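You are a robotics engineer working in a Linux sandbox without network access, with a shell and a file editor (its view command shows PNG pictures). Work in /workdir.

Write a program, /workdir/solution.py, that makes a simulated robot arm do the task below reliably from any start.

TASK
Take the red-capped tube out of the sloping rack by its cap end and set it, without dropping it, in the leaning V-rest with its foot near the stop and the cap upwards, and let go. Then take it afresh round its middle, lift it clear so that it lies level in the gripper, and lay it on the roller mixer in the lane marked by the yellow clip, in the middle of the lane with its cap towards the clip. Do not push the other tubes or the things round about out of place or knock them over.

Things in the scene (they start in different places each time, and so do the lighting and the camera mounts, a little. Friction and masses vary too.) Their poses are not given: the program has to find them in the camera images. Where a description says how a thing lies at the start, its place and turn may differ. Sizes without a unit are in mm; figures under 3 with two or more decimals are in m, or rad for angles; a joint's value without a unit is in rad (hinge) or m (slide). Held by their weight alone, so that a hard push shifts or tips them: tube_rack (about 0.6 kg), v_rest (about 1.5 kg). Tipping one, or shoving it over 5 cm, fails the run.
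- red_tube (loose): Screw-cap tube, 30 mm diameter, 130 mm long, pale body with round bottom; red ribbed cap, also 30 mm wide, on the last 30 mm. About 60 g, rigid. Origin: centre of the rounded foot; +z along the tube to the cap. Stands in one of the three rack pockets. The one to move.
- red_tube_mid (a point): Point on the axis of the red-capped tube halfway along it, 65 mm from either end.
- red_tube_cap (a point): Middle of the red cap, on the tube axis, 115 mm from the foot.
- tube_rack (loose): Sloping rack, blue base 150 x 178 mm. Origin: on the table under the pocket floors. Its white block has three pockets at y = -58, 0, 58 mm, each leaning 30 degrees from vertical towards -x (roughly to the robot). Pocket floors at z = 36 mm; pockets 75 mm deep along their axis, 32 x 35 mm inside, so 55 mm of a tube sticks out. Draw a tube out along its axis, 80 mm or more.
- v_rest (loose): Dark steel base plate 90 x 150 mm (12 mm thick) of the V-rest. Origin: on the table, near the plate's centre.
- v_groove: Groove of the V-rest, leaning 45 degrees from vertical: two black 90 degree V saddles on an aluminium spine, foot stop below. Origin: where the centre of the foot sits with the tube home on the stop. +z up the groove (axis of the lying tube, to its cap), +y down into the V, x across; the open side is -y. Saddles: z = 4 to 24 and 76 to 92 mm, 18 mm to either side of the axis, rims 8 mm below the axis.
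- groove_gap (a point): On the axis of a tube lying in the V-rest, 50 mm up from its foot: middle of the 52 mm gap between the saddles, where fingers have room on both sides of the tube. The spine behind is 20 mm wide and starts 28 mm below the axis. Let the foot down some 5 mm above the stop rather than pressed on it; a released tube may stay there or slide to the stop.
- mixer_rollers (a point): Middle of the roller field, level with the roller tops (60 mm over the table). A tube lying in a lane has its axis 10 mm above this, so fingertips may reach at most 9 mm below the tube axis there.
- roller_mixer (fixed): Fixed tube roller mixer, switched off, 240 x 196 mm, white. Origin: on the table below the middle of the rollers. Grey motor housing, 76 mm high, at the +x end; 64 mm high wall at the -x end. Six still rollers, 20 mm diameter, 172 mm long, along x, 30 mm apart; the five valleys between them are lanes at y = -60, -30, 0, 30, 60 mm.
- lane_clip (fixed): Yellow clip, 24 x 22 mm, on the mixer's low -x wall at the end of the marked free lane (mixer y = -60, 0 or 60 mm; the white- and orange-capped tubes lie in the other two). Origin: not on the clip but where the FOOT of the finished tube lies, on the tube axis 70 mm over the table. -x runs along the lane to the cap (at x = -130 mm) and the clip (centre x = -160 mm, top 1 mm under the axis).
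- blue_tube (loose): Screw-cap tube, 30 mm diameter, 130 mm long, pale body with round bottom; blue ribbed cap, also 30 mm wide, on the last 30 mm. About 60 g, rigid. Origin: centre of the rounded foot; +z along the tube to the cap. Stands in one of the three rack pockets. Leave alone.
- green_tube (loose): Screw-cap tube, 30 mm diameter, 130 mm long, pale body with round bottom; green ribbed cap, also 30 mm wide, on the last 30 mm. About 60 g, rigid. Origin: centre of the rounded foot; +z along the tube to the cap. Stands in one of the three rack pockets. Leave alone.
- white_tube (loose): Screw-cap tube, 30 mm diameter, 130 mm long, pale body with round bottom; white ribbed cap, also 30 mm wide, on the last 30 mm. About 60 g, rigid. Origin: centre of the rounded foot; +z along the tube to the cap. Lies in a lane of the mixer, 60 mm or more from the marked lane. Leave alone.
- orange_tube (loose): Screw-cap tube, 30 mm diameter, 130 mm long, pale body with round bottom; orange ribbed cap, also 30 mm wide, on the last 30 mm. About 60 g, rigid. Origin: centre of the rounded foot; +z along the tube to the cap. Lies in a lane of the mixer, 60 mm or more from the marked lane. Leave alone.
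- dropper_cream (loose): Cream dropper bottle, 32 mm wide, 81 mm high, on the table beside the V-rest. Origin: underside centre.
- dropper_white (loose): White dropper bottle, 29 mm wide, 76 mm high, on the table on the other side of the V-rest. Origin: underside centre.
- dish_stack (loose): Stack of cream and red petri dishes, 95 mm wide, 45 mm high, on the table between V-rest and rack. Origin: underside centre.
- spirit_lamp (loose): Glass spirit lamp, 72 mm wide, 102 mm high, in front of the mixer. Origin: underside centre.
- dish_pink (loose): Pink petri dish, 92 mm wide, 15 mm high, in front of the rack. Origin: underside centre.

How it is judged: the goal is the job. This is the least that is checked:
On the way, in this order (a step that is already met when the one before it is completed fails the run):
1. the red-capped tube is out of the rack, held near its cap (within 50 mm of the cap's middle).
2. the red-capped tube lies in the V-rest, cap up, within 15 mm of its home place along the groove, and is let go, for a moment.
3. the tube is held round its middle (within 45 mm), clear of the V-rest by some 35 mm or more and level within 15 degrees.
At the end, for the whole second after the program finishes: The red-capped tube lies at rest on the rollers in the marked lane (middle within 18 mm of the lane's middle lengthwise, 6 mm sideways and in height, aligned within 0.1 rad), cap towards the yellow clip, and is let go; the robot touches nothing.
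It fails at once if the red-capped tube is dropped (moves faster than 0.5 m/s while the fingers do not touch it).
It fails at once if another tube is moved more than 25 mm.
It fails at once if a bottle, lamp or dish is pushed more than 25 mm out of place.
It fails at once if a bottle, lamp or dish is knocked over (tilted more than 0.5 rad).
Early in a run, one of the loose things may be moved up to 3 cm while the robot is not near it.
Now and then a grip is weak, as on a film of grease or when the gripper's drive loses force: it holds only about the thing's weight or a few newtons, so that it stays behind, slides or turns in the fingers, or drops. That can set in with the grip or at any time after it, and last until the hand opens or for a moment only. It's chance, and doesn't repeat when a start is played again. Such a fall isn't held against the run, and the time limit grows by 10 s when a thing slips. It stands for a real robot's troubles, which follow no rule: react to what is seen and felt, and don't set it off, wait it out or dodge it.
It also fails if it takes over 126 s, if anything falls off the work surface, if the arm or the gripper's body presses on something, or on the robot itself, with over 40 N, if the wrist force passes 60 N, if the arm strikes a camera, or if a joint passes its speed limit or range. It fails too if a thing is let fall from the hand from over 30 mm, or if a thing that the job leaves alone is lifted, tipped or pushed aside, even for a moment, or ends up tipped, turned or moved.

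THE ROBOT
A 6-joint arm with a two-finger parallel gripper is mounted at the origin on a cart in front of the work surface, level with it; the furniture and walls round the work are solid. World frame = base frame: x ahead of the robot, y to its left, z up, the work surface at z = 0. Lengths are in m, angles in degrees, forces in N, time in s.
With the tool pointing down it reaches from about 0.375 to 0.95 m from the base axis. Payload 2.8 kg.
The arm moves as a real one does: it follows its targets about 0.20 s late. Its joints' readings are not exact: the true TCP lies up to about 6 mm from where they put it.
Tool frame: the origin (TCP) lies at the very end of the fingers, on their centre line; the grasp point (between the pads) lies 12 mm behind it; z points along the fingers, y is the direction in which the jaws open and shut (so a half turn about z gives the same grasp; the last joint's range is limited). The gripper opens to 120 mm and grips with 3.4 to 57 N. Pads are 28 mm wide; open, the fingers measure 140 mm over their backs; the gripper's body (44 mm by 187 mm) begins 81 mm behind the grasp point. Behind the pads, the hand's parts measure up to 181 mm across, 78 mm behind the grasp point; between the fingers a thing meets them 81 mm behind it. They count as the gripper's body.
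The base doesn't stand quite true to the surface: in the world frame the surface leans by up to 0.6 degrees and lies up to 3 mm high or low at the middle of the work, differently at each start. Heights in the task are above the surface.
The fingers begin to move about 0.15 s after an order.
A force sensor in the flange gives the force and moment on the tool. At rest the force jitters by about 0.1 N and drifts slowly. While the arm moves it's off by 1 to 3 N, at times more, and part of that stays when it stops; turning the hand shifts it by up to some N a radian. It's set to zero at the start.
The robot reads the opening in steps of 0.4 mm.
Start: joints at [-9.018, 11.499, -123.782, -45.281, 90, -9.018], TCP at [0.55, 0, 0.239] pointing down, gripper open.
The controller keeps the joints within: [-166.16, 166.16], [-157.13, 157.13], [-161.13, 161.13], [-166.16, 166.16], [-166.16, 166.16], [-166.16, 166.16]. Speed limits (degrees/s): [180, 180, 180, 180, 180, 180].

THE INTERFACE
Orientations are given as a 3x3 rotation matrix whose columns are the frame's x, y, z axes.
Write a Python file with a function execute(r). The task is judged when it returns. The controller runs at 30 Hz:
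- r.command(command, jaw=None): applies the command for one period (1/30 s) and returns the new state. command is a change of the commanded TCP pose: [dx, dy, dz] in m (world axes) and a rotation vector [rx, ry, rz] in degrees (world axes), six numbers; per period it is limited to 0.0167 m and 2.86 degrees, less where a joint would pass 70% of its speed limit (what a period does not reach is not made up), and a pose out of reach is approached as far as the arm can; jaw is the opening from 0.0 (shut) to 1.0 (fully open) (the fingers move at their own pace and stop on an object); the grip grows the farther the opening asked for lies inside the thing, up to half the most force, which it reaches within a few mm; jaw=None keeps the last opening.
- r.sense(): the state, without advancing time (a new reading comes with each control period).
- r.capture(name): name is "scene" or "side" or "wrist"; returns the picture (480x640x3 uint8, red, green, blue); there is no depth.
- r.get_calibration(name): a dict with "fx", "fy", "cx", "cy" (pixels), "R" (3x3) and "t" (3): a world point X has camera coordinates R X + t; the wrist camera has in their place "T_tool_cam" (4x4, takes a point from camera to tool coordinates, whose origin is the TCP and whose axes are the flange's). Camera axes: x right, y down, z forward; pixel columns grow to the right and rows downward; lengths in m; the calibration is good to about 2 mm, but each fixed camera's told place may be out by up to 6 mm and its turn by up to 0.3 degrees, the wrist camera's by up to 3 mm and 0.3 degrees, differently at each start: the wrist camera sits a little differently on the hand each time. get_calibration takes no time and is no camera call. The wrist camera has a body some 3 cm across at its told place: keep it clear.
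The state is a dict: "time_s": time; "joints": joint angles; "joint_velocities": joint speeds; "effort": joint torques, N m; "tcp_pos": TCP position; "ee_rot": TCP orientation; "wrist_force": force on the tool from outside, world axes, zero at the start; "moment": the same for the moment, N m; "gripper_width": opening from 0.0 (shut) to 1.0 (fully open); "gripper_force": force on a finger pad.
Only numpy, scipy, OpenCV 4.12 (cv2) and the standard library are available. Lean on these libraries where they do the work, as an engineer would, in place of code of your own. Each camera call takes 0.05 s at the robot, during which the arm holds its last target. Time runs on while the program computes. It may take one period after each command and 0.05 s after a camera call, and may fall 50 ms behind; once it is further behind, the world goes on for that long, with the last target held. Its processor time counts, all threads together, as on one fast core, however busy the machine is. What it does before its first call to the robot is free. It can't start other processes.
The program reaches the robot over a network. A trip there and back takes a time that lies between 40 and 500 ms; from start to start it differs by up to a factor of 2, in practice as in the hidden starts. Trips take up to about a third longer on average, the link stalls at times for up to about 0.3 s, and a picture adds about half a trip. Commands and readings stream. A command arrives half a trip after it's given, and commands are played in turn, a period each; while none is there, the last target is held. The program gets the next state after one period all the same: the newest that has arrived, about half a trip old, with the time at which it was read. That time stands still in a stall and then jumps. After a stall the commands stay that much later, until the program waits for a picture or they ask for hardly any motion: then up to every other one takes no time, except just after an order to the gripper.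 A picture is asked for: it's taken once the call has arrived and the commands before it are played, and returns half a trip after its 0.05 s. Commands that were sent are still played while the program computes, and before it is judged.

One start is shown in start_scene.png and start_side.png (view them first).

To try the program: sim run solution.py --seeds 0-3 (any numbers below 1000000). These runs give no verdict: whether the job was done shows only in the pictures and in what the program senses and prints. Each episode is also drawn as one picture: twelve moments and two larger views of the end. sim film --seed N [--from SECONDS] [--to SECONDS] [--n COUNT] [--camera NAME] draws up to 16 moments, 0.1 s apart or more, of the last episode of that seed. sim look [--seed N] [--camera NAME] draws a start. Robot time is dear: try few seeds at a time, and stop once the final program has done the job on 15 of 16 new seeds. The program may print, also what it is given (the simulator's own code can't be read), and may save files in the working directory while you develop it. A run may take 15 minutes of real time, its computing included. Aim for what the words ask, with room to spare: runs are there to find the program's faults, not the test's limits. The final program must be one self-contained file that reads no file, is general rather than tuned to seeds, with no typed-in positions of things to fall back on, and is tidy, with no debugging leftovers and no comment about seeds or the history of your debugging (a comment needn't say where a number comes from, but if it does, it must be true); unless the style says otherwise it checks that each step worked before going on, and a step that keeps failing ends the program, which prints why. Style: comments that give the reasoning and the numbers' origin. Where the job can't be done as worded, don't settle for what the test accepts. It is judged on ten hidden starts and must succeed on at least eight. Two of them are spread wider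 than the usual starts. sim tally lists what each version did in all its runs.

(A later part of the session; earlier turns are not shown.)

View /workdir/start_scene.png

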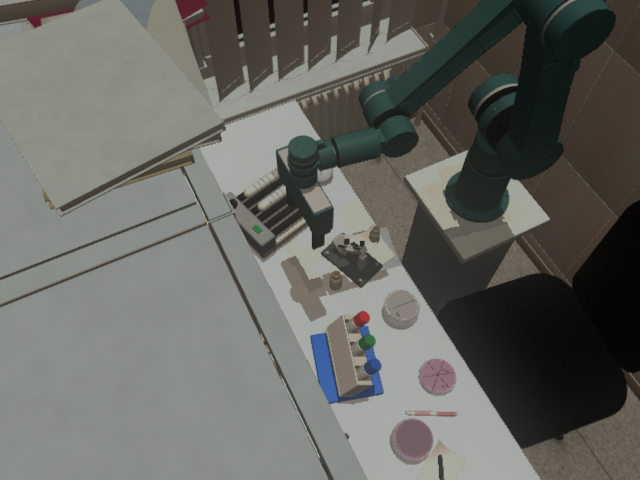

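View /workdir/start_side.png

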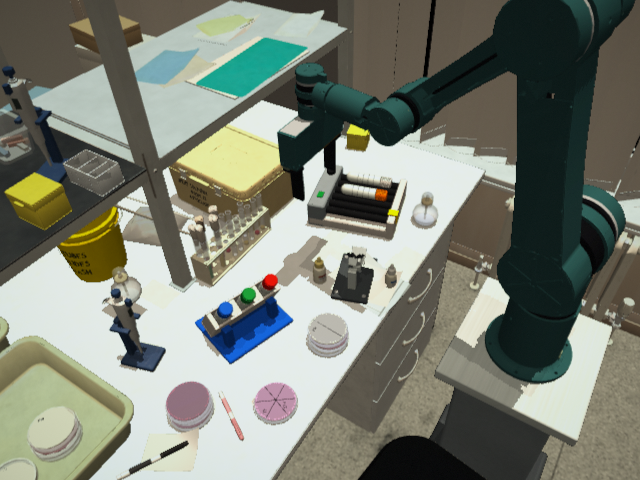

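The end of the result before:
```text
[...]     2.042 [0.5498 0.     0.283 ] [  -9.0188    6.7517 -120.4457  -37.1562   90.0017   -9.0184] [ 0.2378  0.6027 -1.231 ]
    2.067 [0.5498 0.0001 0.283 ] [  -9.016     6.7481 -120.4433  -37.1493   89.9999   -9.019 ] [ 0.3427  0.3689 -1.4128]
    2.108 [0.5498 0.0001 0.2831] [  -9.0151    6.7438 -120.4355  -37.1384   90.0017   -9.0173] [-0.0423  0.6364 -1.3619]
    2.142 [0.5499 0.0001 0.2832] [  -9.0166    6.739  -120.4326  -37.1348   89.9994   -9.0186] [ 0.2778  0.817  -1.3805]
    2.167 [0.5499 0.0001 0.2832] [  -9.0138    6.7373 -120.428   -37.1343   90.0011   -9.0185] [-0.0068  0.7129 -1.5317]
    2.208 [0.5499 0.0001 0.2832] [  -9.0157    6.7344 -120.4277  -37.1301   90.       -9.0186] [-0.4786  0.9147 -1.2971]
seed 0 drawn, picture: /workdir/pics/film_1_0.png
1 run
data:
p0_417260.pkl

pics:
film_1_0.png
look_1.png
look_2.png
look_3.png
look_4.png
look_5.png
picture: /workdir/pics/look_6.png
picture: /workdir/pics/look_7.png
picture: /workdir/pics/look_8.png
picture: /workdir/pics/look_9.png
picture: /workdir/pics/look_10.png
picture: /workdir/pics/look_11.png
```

```bash
cd /workdir; python3 -c "
import cv2,numpy as np
ims=[cv2.imread(f'pics/look_{i}.png') for i in range(6,12)]
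cv2.imwrite('data/m.png',np.vstack([np.hstack(ims[:3]),np.hstack(ims[3:])]))"
```

View /workdir/data/m.png

View /workdir/pics/film_1_0.png

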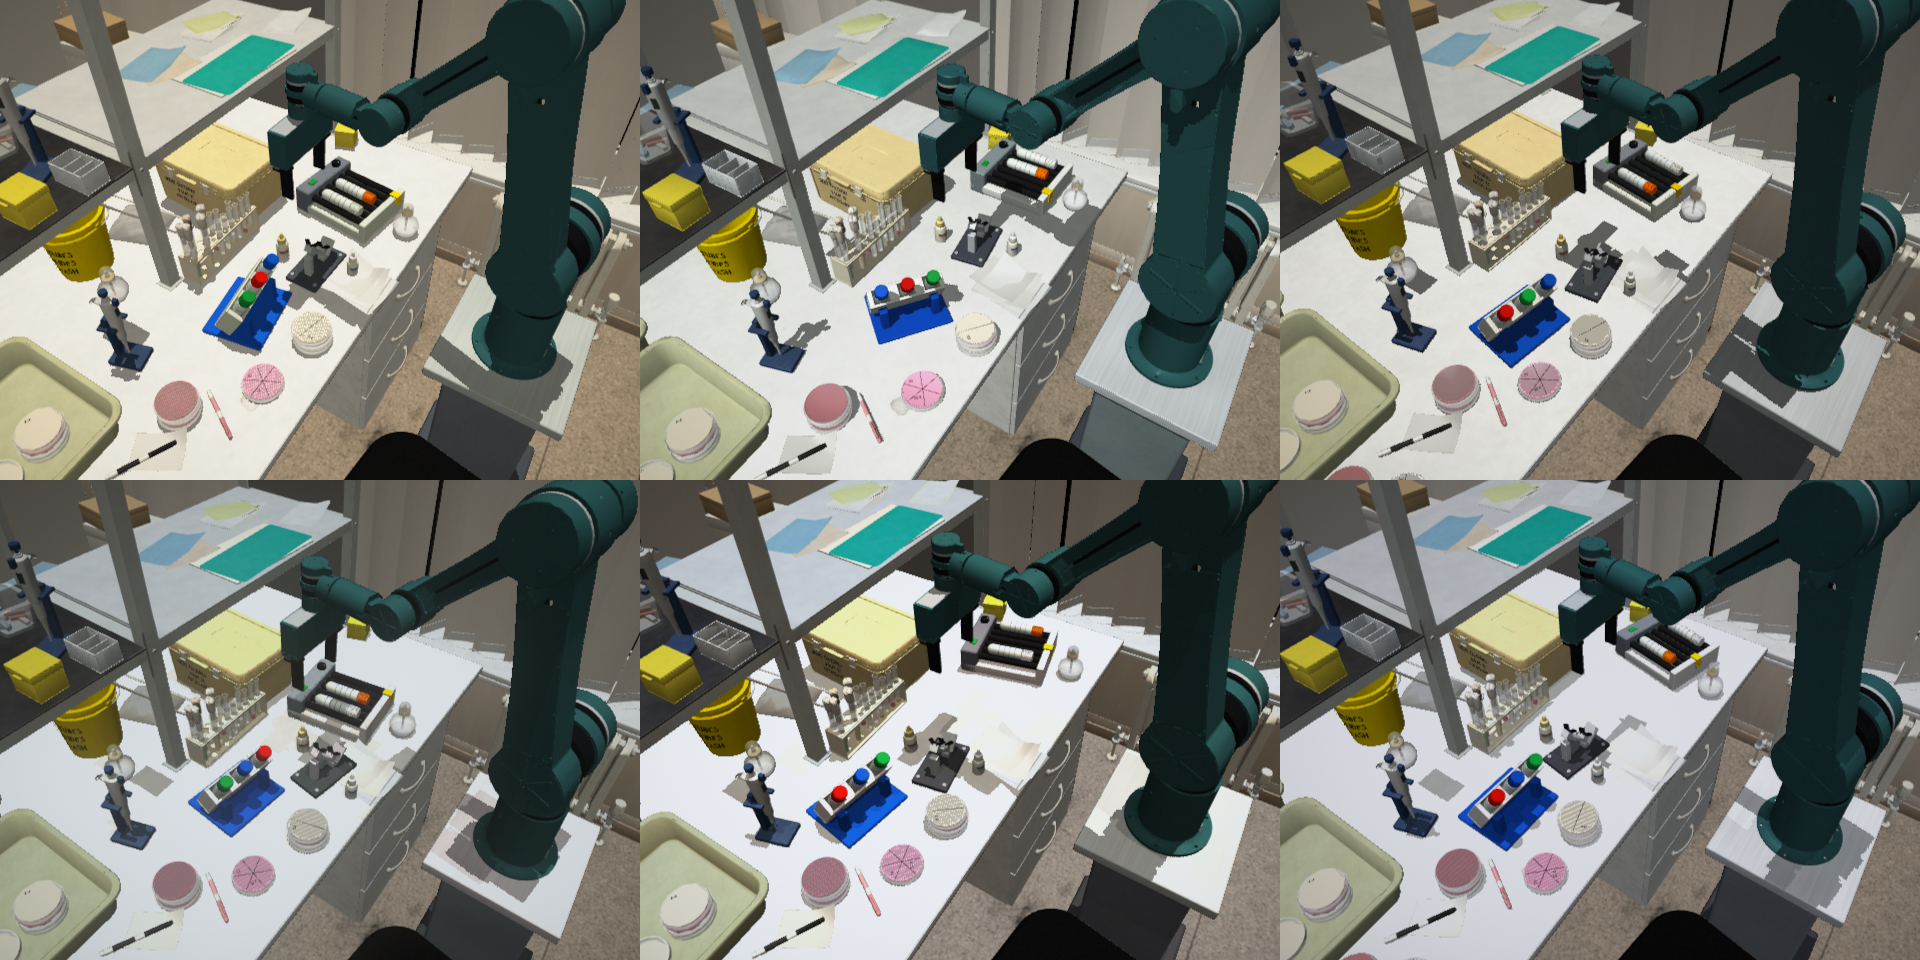

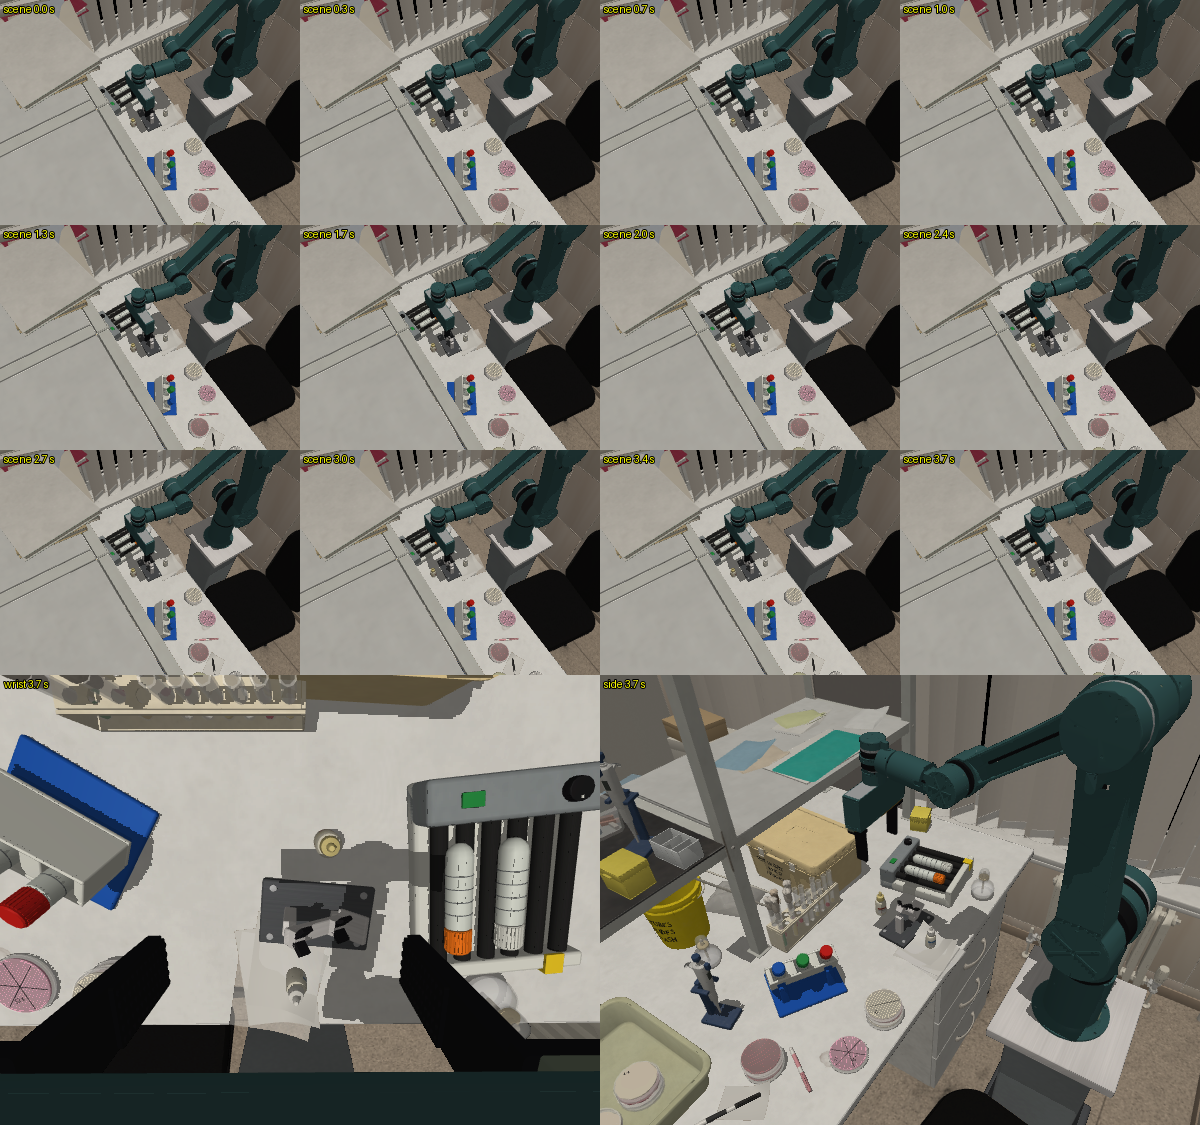

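```bash
cd /workdir; cat > dev/ortho.py <<'E'
import pickle,numpy as np,cv2,glob
d=pickle.load(open(glob.glob('data/p0_*')[0],'rb'))
def ortho(img,c,R,t,z):
    xs=1.0-np.arange(750)*0.001; ys=0.55-np.arange(1100)*0.001
    X,Y=np.meshgrid(xs,ys,indexing='ij')
    P=np.stack([X,Y,0*X+z],-1)@R.T+t
    return cv2.remap(img,(c['fx']*P[...,0]/P[...,2]+c['cx']).astype('f'),(c['fy']*P[...,1]/P[...,2]+c['cy']).astype('f'),cv2.INTER_CUBIC)
o=[]
for n in('side','scene'):
    c=d[n+'_cal']; print(-c['R'].T@c['t']); o.append(ortho(d[n],c,c['R'],c['t'],0))
cv2.imwrite('data/m.png',np.vstack(o)[...,::-1])
E
python3 dev/ortho.py
```

View /workdir/data/m.png

```text
[-0.03506524  0.80601047  1.00693837]
[0.86602244 0.62666791 1.3775278 ]
```

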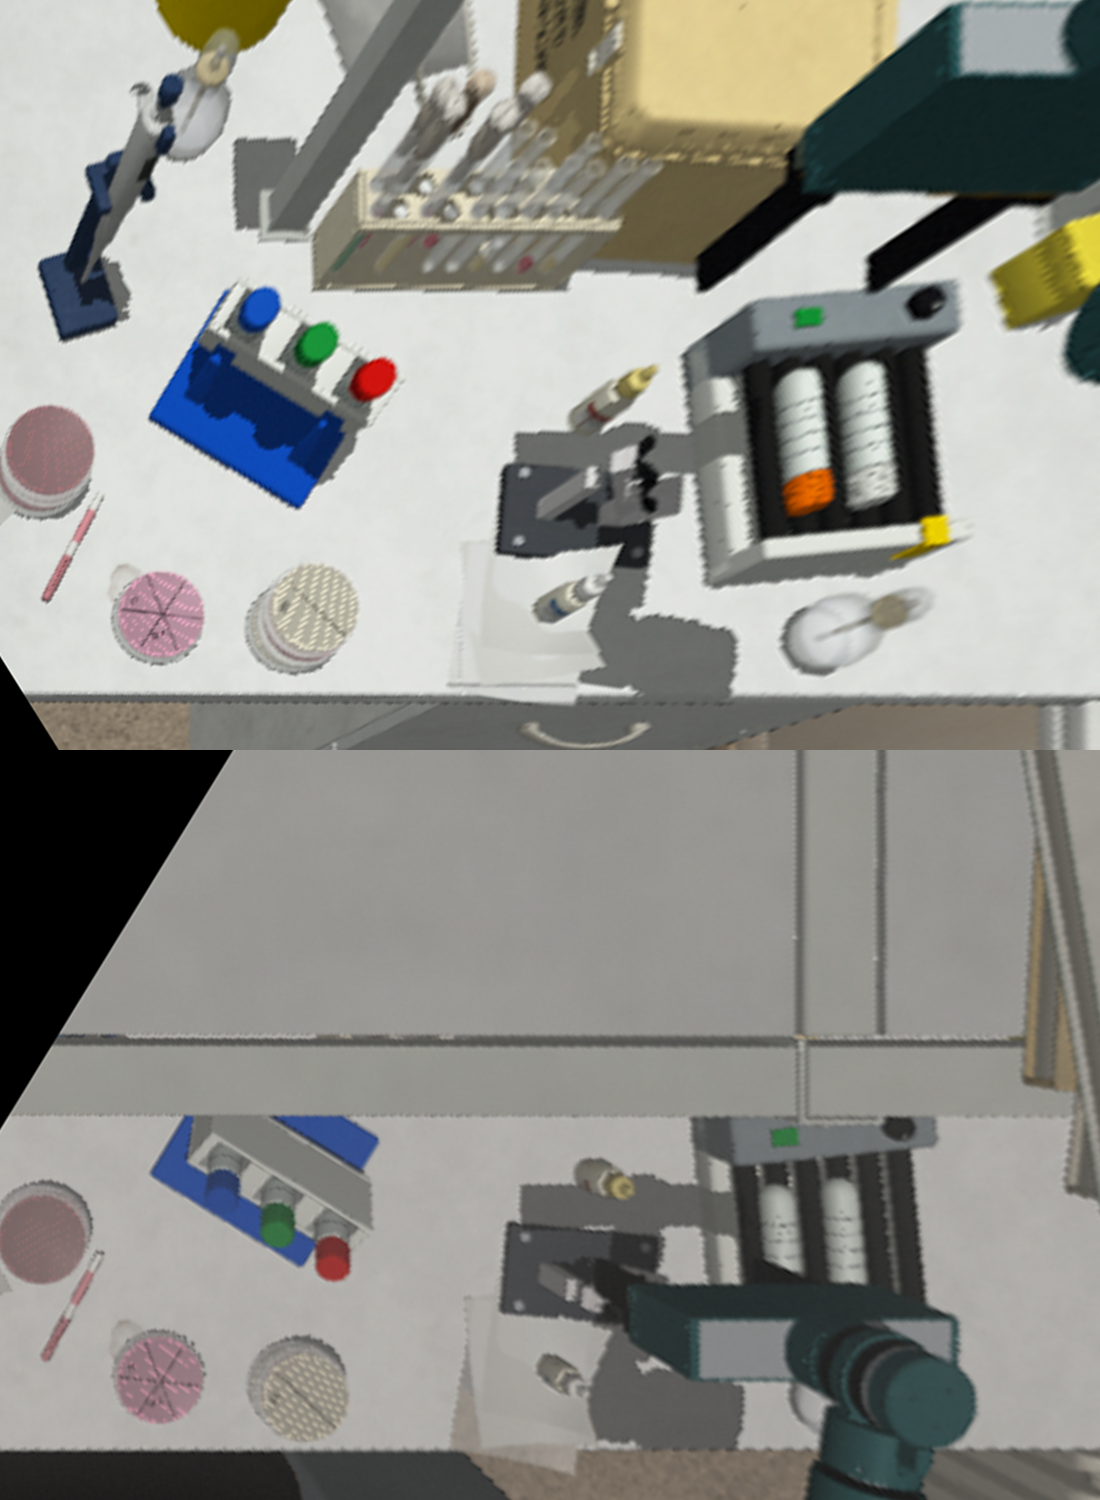

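```bash
cd /workdir; cat > dev/probe1.py <<'E'
import numpy as np, pickle, cv2
from scipy.spatial.transform import Rotation as Rot
DOWN=np.diag([1.,-1,-1])
def Rz(a): return Rot.from_euler('z',a,degrees=True).as_matrix()
def Rx(a): return Rot.from_euler('x',a,degrees=True).as_matrix()
def Ry(a): return Rot.from_euler('y',a,degrees=True).as_matrix()
def execute(r):
    np.set_printoptions(precision=4, suppress=True)
    log=[]; views=[]
    st={'p':np.array([.55,0,.239]),'R':DOWN}
    def cmd(c,jaw=None):
        s=r.command(c,jaw); log.append((st['p'].copy(),st['R'].copy(),s)); return s
    def move(p,R,jaw=None):
        p=np.array(p); dp=p-st['p']; rv=Rot.from_matrix(R@st['R'].T).as_rotvec(degrees=True)
        n=int(max(np.linalg.norm(dp)/.25,np.linalg.norm(rv)/45,.3)*30*1.3)
        u=np.diff(.5-.5*np.cos(np.linspace(0,np.pi,n+1)))
        for k in u:
            st['p']=st['p']+dp*k; st['R']=Rot.from_rotvec(rv*k,degrees=True).as_matrix()@st['R']
            cmd(np.r_[dp*k,rv*k],jaw)
        for i in range(18): cmd(np.zeros(6),jaw)
    def shot():
        im=r.capture('wrist'); s=cmd(np.zeros(6)); views.append((im,s,r.capture('side')))
        print(s['time_s'],s['tcp_pos']-st['p'],Rot.from_matrix(s['ee_rot']@st['R'].T).as_rotvec(degrees=True),s['joints'],s['wrist_force'],s['gripper_width'])
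    shot()
    move([.46,-.025,.16],DOWN); shot()
    move([.485,-.025,.16],Rz(-90)@DOWN); shot()
    move([.485,-.10,.15],Rx(45)@Rz(90)@DOWN@Rz(180)); shot()
    move([.485,-.025,.2],DOWN); 
    move([.485,-.025,.17],Rz(90)@DOWN); shot()
    move([.485,.06,.19],Rx(-45)@Rz(90)@DOWN); shot()
    move([.52,.24,.22],DOWN); shot()
    move([.52,.27,.20],Rz(-30)@Ry(-30)@DOWN); shot()
    move([.52,.1,.26],DOWN,.5); shot()
    move([.50,-.25,.18],DOWN,.25); shot()
    move([.50,-.25,.18],DOWN,0); shot()
    move([.50,-.29,.12],DOWN,1); shot()
    pickle.dump(dict(log=log,views=views,cal={n:r.get_calibration(n) for n in('wrist','side','scene')}),open('/workdir/data/p1.pkl','wb'))
E
sim run dev/probe1.py --seeds 0; python3 -c "
import pickle,cv2,numpy as np
d=pickle.load(open('data/p1.pkl','rb'));v=[x[0][...,::-1] for x in d['views']]
cv2.imwrite('data/m.png',np.vstack([np.hstack(v[i:i+3]) for i in (0,3)]))
cv2.imwrite('data/m2.png',np.vstack([np.hstack(v[i:i+3]) for i in (6,9)]))"
```

View /workdir/data/m.png

View /workdir/data/m2.png

```text
seed 0: ran (35.73 s)
  peaks (forces smoothed over 0.04 s; joint_speed as a share of its limit): {'wrist_N': 1.79, 'joint_speed': 0.37}
  printed:
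    0.2583 [-0.0011  0.0002 -0.0015] [0.044  0.2669 0.0037] [  -9.0155   11.4995 -123.7856  -45.0146   90.0016   -9.0192] [-0.1333  0.0213 -0.0129] 0.9997834776815455
    2.1667 [ 0.0004 -0.     -0.0001] [-0.0108 -0.0422  0.0035] [ -13.8882   14.0826 -141.807   -65.9331   89.9996  -13.8916] [-0.1021  0.7392 -0.9895] 0.9997834776815455
    6.0417 [-0.      0.     -0.0005] [ 0.0019  0.0005 -0.0005] [ -13.176    16.3745 -137.9806  -64.3542   90.0017   76.8246] [ 3.5376 -5.7954 -0.5105] 0.9997834776815455
    8.6083 [-0.0001  0.0001 -0.0005] [-0.0085  0.0096  0.0151] [ -38.0067   21.8591 -121.1986  -21.4283  123.8407   42.1324] [ 3.3166 -4.7235 -0.3833] 0.9997834776815455
    15.925 [ 0.      0.     -0.0005] [ 0.0005 -0.0032  0.0054] [ -13.1737   14.5538 -137.558   -62.1149   90.0012 -103.1792] [-5.5552 -3.471  -0.5163] 0.9997834776815455
    18.4917 [-0.0001 -0.0001 -0.0006] [ 0.0136 -0.0024 -0.0121] [  16.09     19.5641 -128.2719  -42.3436   47.2178  -67.7968] [-5.8163 -4.9251 -0.7851] 0.9997834776815455
    22.6 [ 0.     -0.     -0.0005] [-0.0078  0.0058 -0.0021] [  16.1164   16.3039 -121.3535  -47.6497   89.9942   16.1185] [-0.2908  0.5695 -0.4379] 0.9997834776815455
    25.075 [ 0.0001  0.     -0.0003] [ 0.0231 -0.0108 -0.0027] [  29.0713   29.045  -130.5349  -86.1251   64.6155   55.3298] [ 1.9183 -0.9581  0.5002] 0.9997834776815455
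    27.5667 [-0.0002  0.     -0.0007] [-0.0161  0.012   0.0038] [   1.5264    6.6109 -125.4122  -42.0106   89.9842    1.5226] [-0.2195  0.4967  0.0524] 0.5014490339773484
    30.7333 [ 0.      0.0001 -0.0005] [ 0.0011 -0.0003  0.008 ] [ -35.4309   20.0182 -125.5237  -55.5415   90.0011  -35.439 ] [0.2261 0.5704 0.1511] 0.24916722185209858
    32.3833 [ 0.      0.     -0.0005] [ 0.0001 -0.0007  0.0019] [ -35.437    20.0251 -125.5179  -55.5436   90.0005  -35.4389] [ 0.2471  0.675  -0.0259] 0.003114590273151232
    34.0333 [ 0.0002 -0.     -0.0002] [-0.0216 -0.0243  0.0101] [ -38.682    30.2506 -123.9924  -64.2755   89.9983  -38.6921] [-0.712   0.2531  0.1282] 0.9997834776815455
seed 0 drawn, picture: /workdir/pics/film_2_0.png
1 run
```

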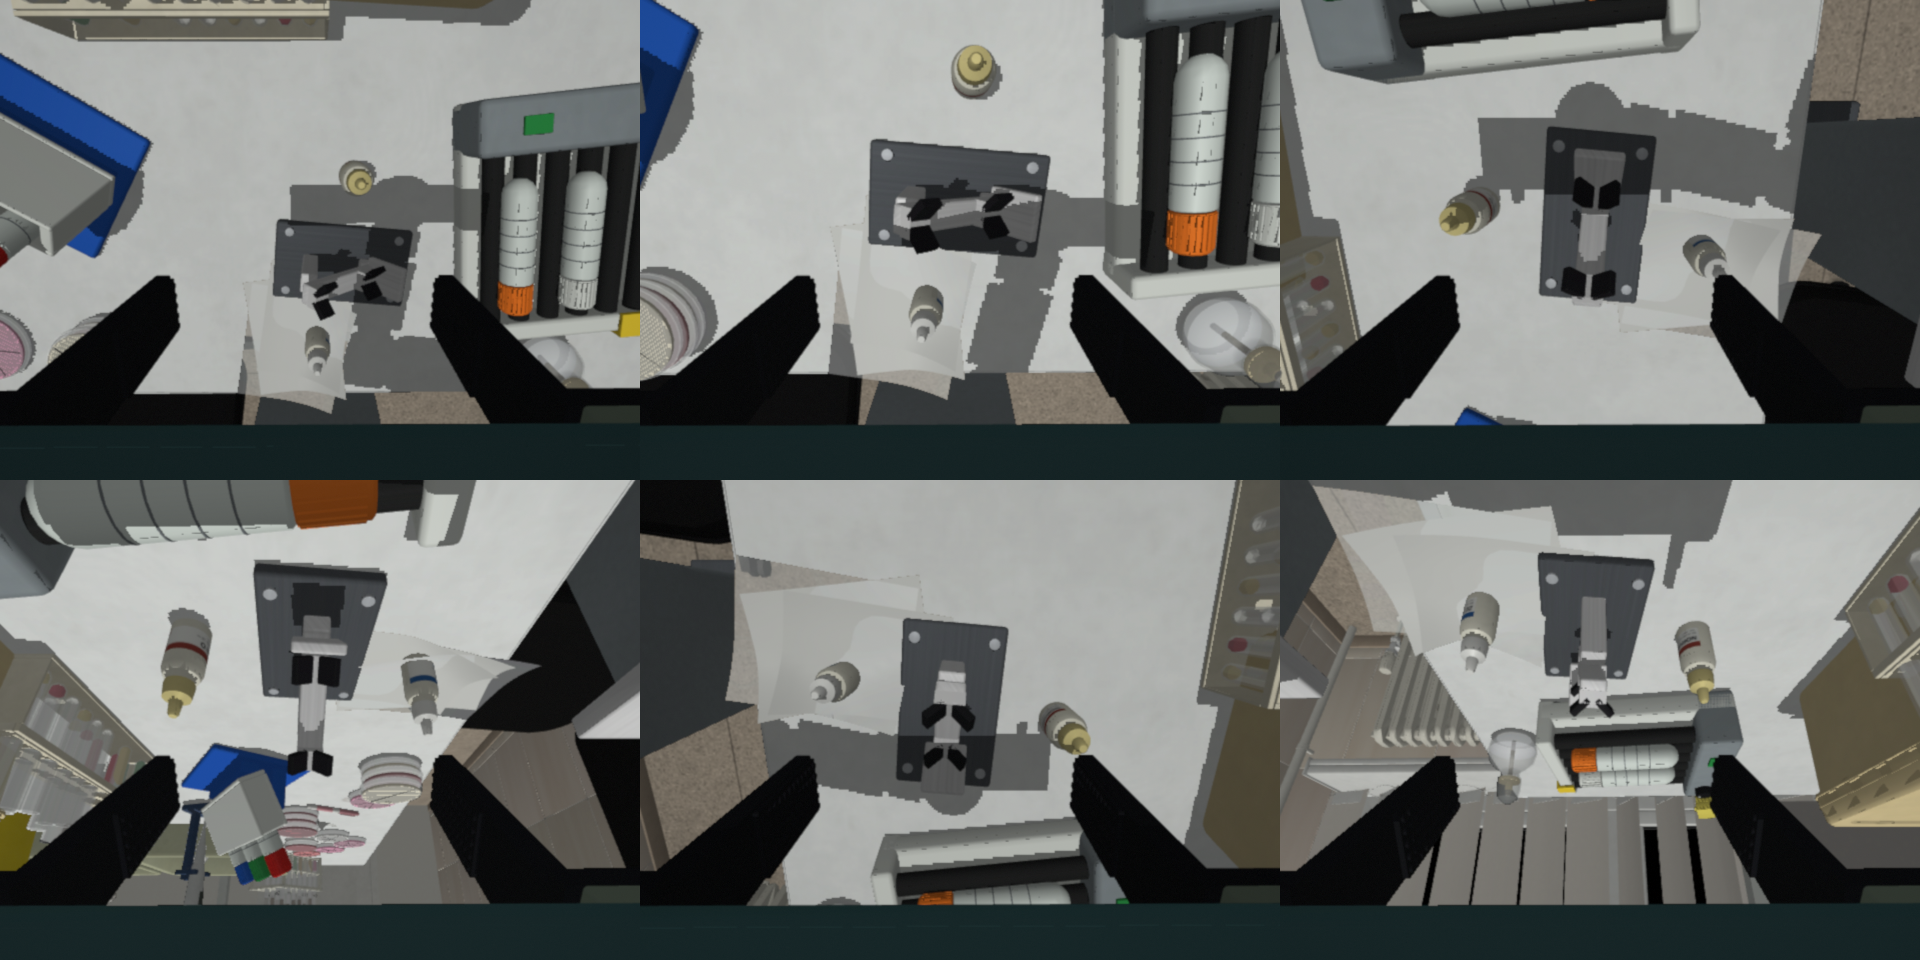

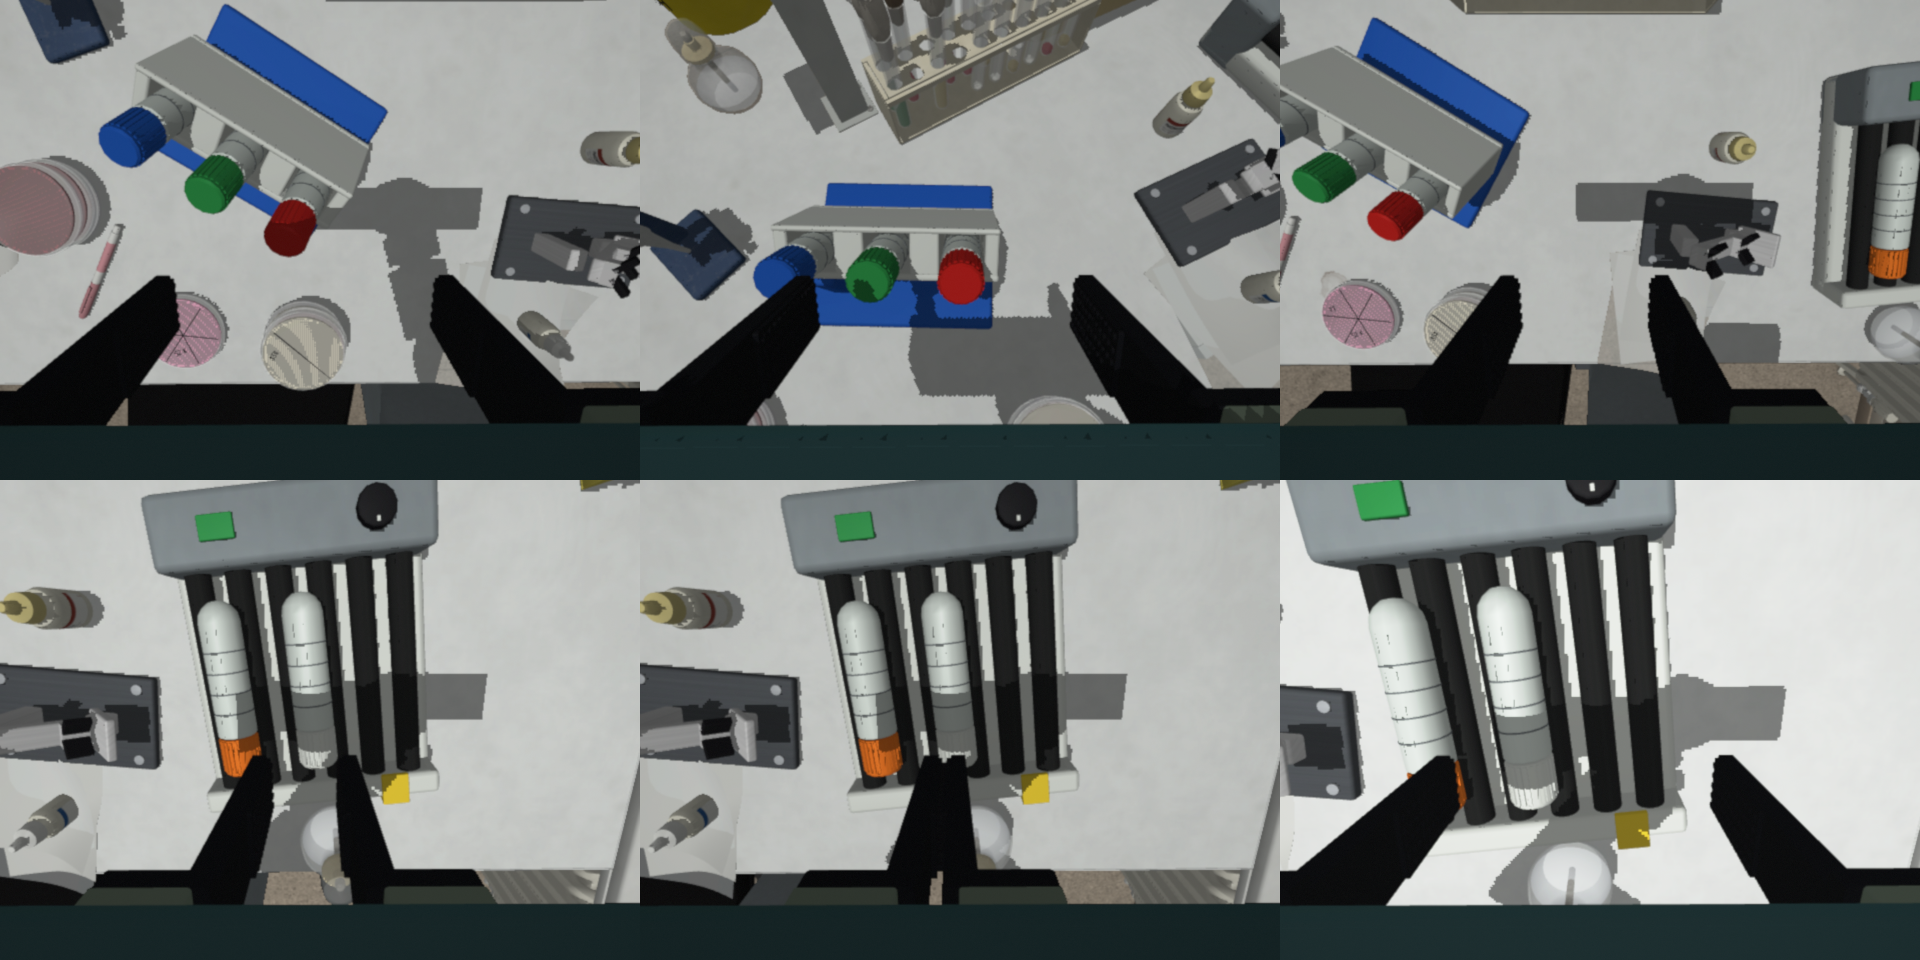

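```bash
cd /workdir; cat > dev/fk.py <<'E'
import pickle,numpy as np
from scipy.spatial.transform import Rotation as Rot
from scipy.optimize import least_squares
d=pickle.load(open('data/p1.pkl','rb'))
S=[l[2] for l in d['log']][::10]
def R(a,x): return Rot.from_euler(a,x,degrees=True).as_matrix()
def fk(q,p):
    d1,a2,a3,d4,d5,d6=p
    R1=R('z',q[0]); R2=R1@R('y',q[1]); R3=R2@R('y',-q[2]); R4=R3@R('y',q[3])
    R5=R4@R('z',q[4]-90)  # tool along +x of R4 at q5=90
    P=np.array([0,0,d1])+R2[:,2]*a2+R3[:,2]*a3+R1[:,1]*d4+R4[:,2]*d5+R5[:,0]*d6
    return P,R5
for sg in (1,):
    f=least_squares(lambda p:np.concatenate([fk(s['joints'],p)[0]-s['tcp_pos'] for s in S]),[.1,.5,.5,.1,.1,.3]); print(f.x,np.abs(f.fun).max())
for s in S[::12]:
    P,R5=fk(s['joints'],f.x); print(s['joints'].round(1),(R5.T@s['ee_rot']).round(3).ravel())
v=[x[0][...,::-1] for x in d['views']]
import cv2
def z(i,x,y,w,h,k=4): return cv2.resize(cv2.convertScaleAbs(v[i][y:y+h,x:x+w],alpha=1.4),None,fx=k,fy=k,interpolation=cv2.INTER_CUBIC)
cv2.imwrite('data/m.png',np.vstack([np.hstack([z(1,215,110,220,220),z(2,210,110,220,220)]),np.hstack([z(3,210,80,220,220),z(4,200,120,220,220)])]))
E
python3 dev/fk.py
```

View /workdir/data/m.png

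```text
[0.32986 0.41934 0.36902 0.08623 0.19995 0.24006] 1.7290160969629653e-10
[  -9.    11.5 -123.8  -45.    90.    -9. ] [-0.    -0.     1.     0.157 -0.988 -0.     0.988  0.157 -0.   ]
[ -13.6   16.3 -138.5  -64.9   90.    74.3] [-0.    -0.     1.    -0.963 -0.271 -0.     0.271 -0.963 -0.   ]
[ -29.1   17.  -121.7  -25.5  110.9   22.7] [ 0.    -0.     1.    -0.386 -0.922 -0.     0.922 -0.386  0.   ]
[ -13.2   12.8 -137.2  -60.5   90.   -80.8] [ 0.     0.     1.     0.987 -0.16  -0.     0.16   0.987  0.   ]
[  16.2   19.  -123.8  -34.8   52.3  -57. ] [ 0.     0.     1.     0.839 -0.544 -0.     0.544  0.839  0.   ]
[  28.7   28.2 -130.5  -85.5   65.7   54.3] [ 0.    -0.     1.    -0.812 -0.584  0.     0.584 -0.812 -0.   ]
[ -31.7   16.8 -127.8  -54.5   90.   -31.6] [-0.    -0.     1.     0.524 -0.852 -0.     0.852  0.524  0.   ]
```

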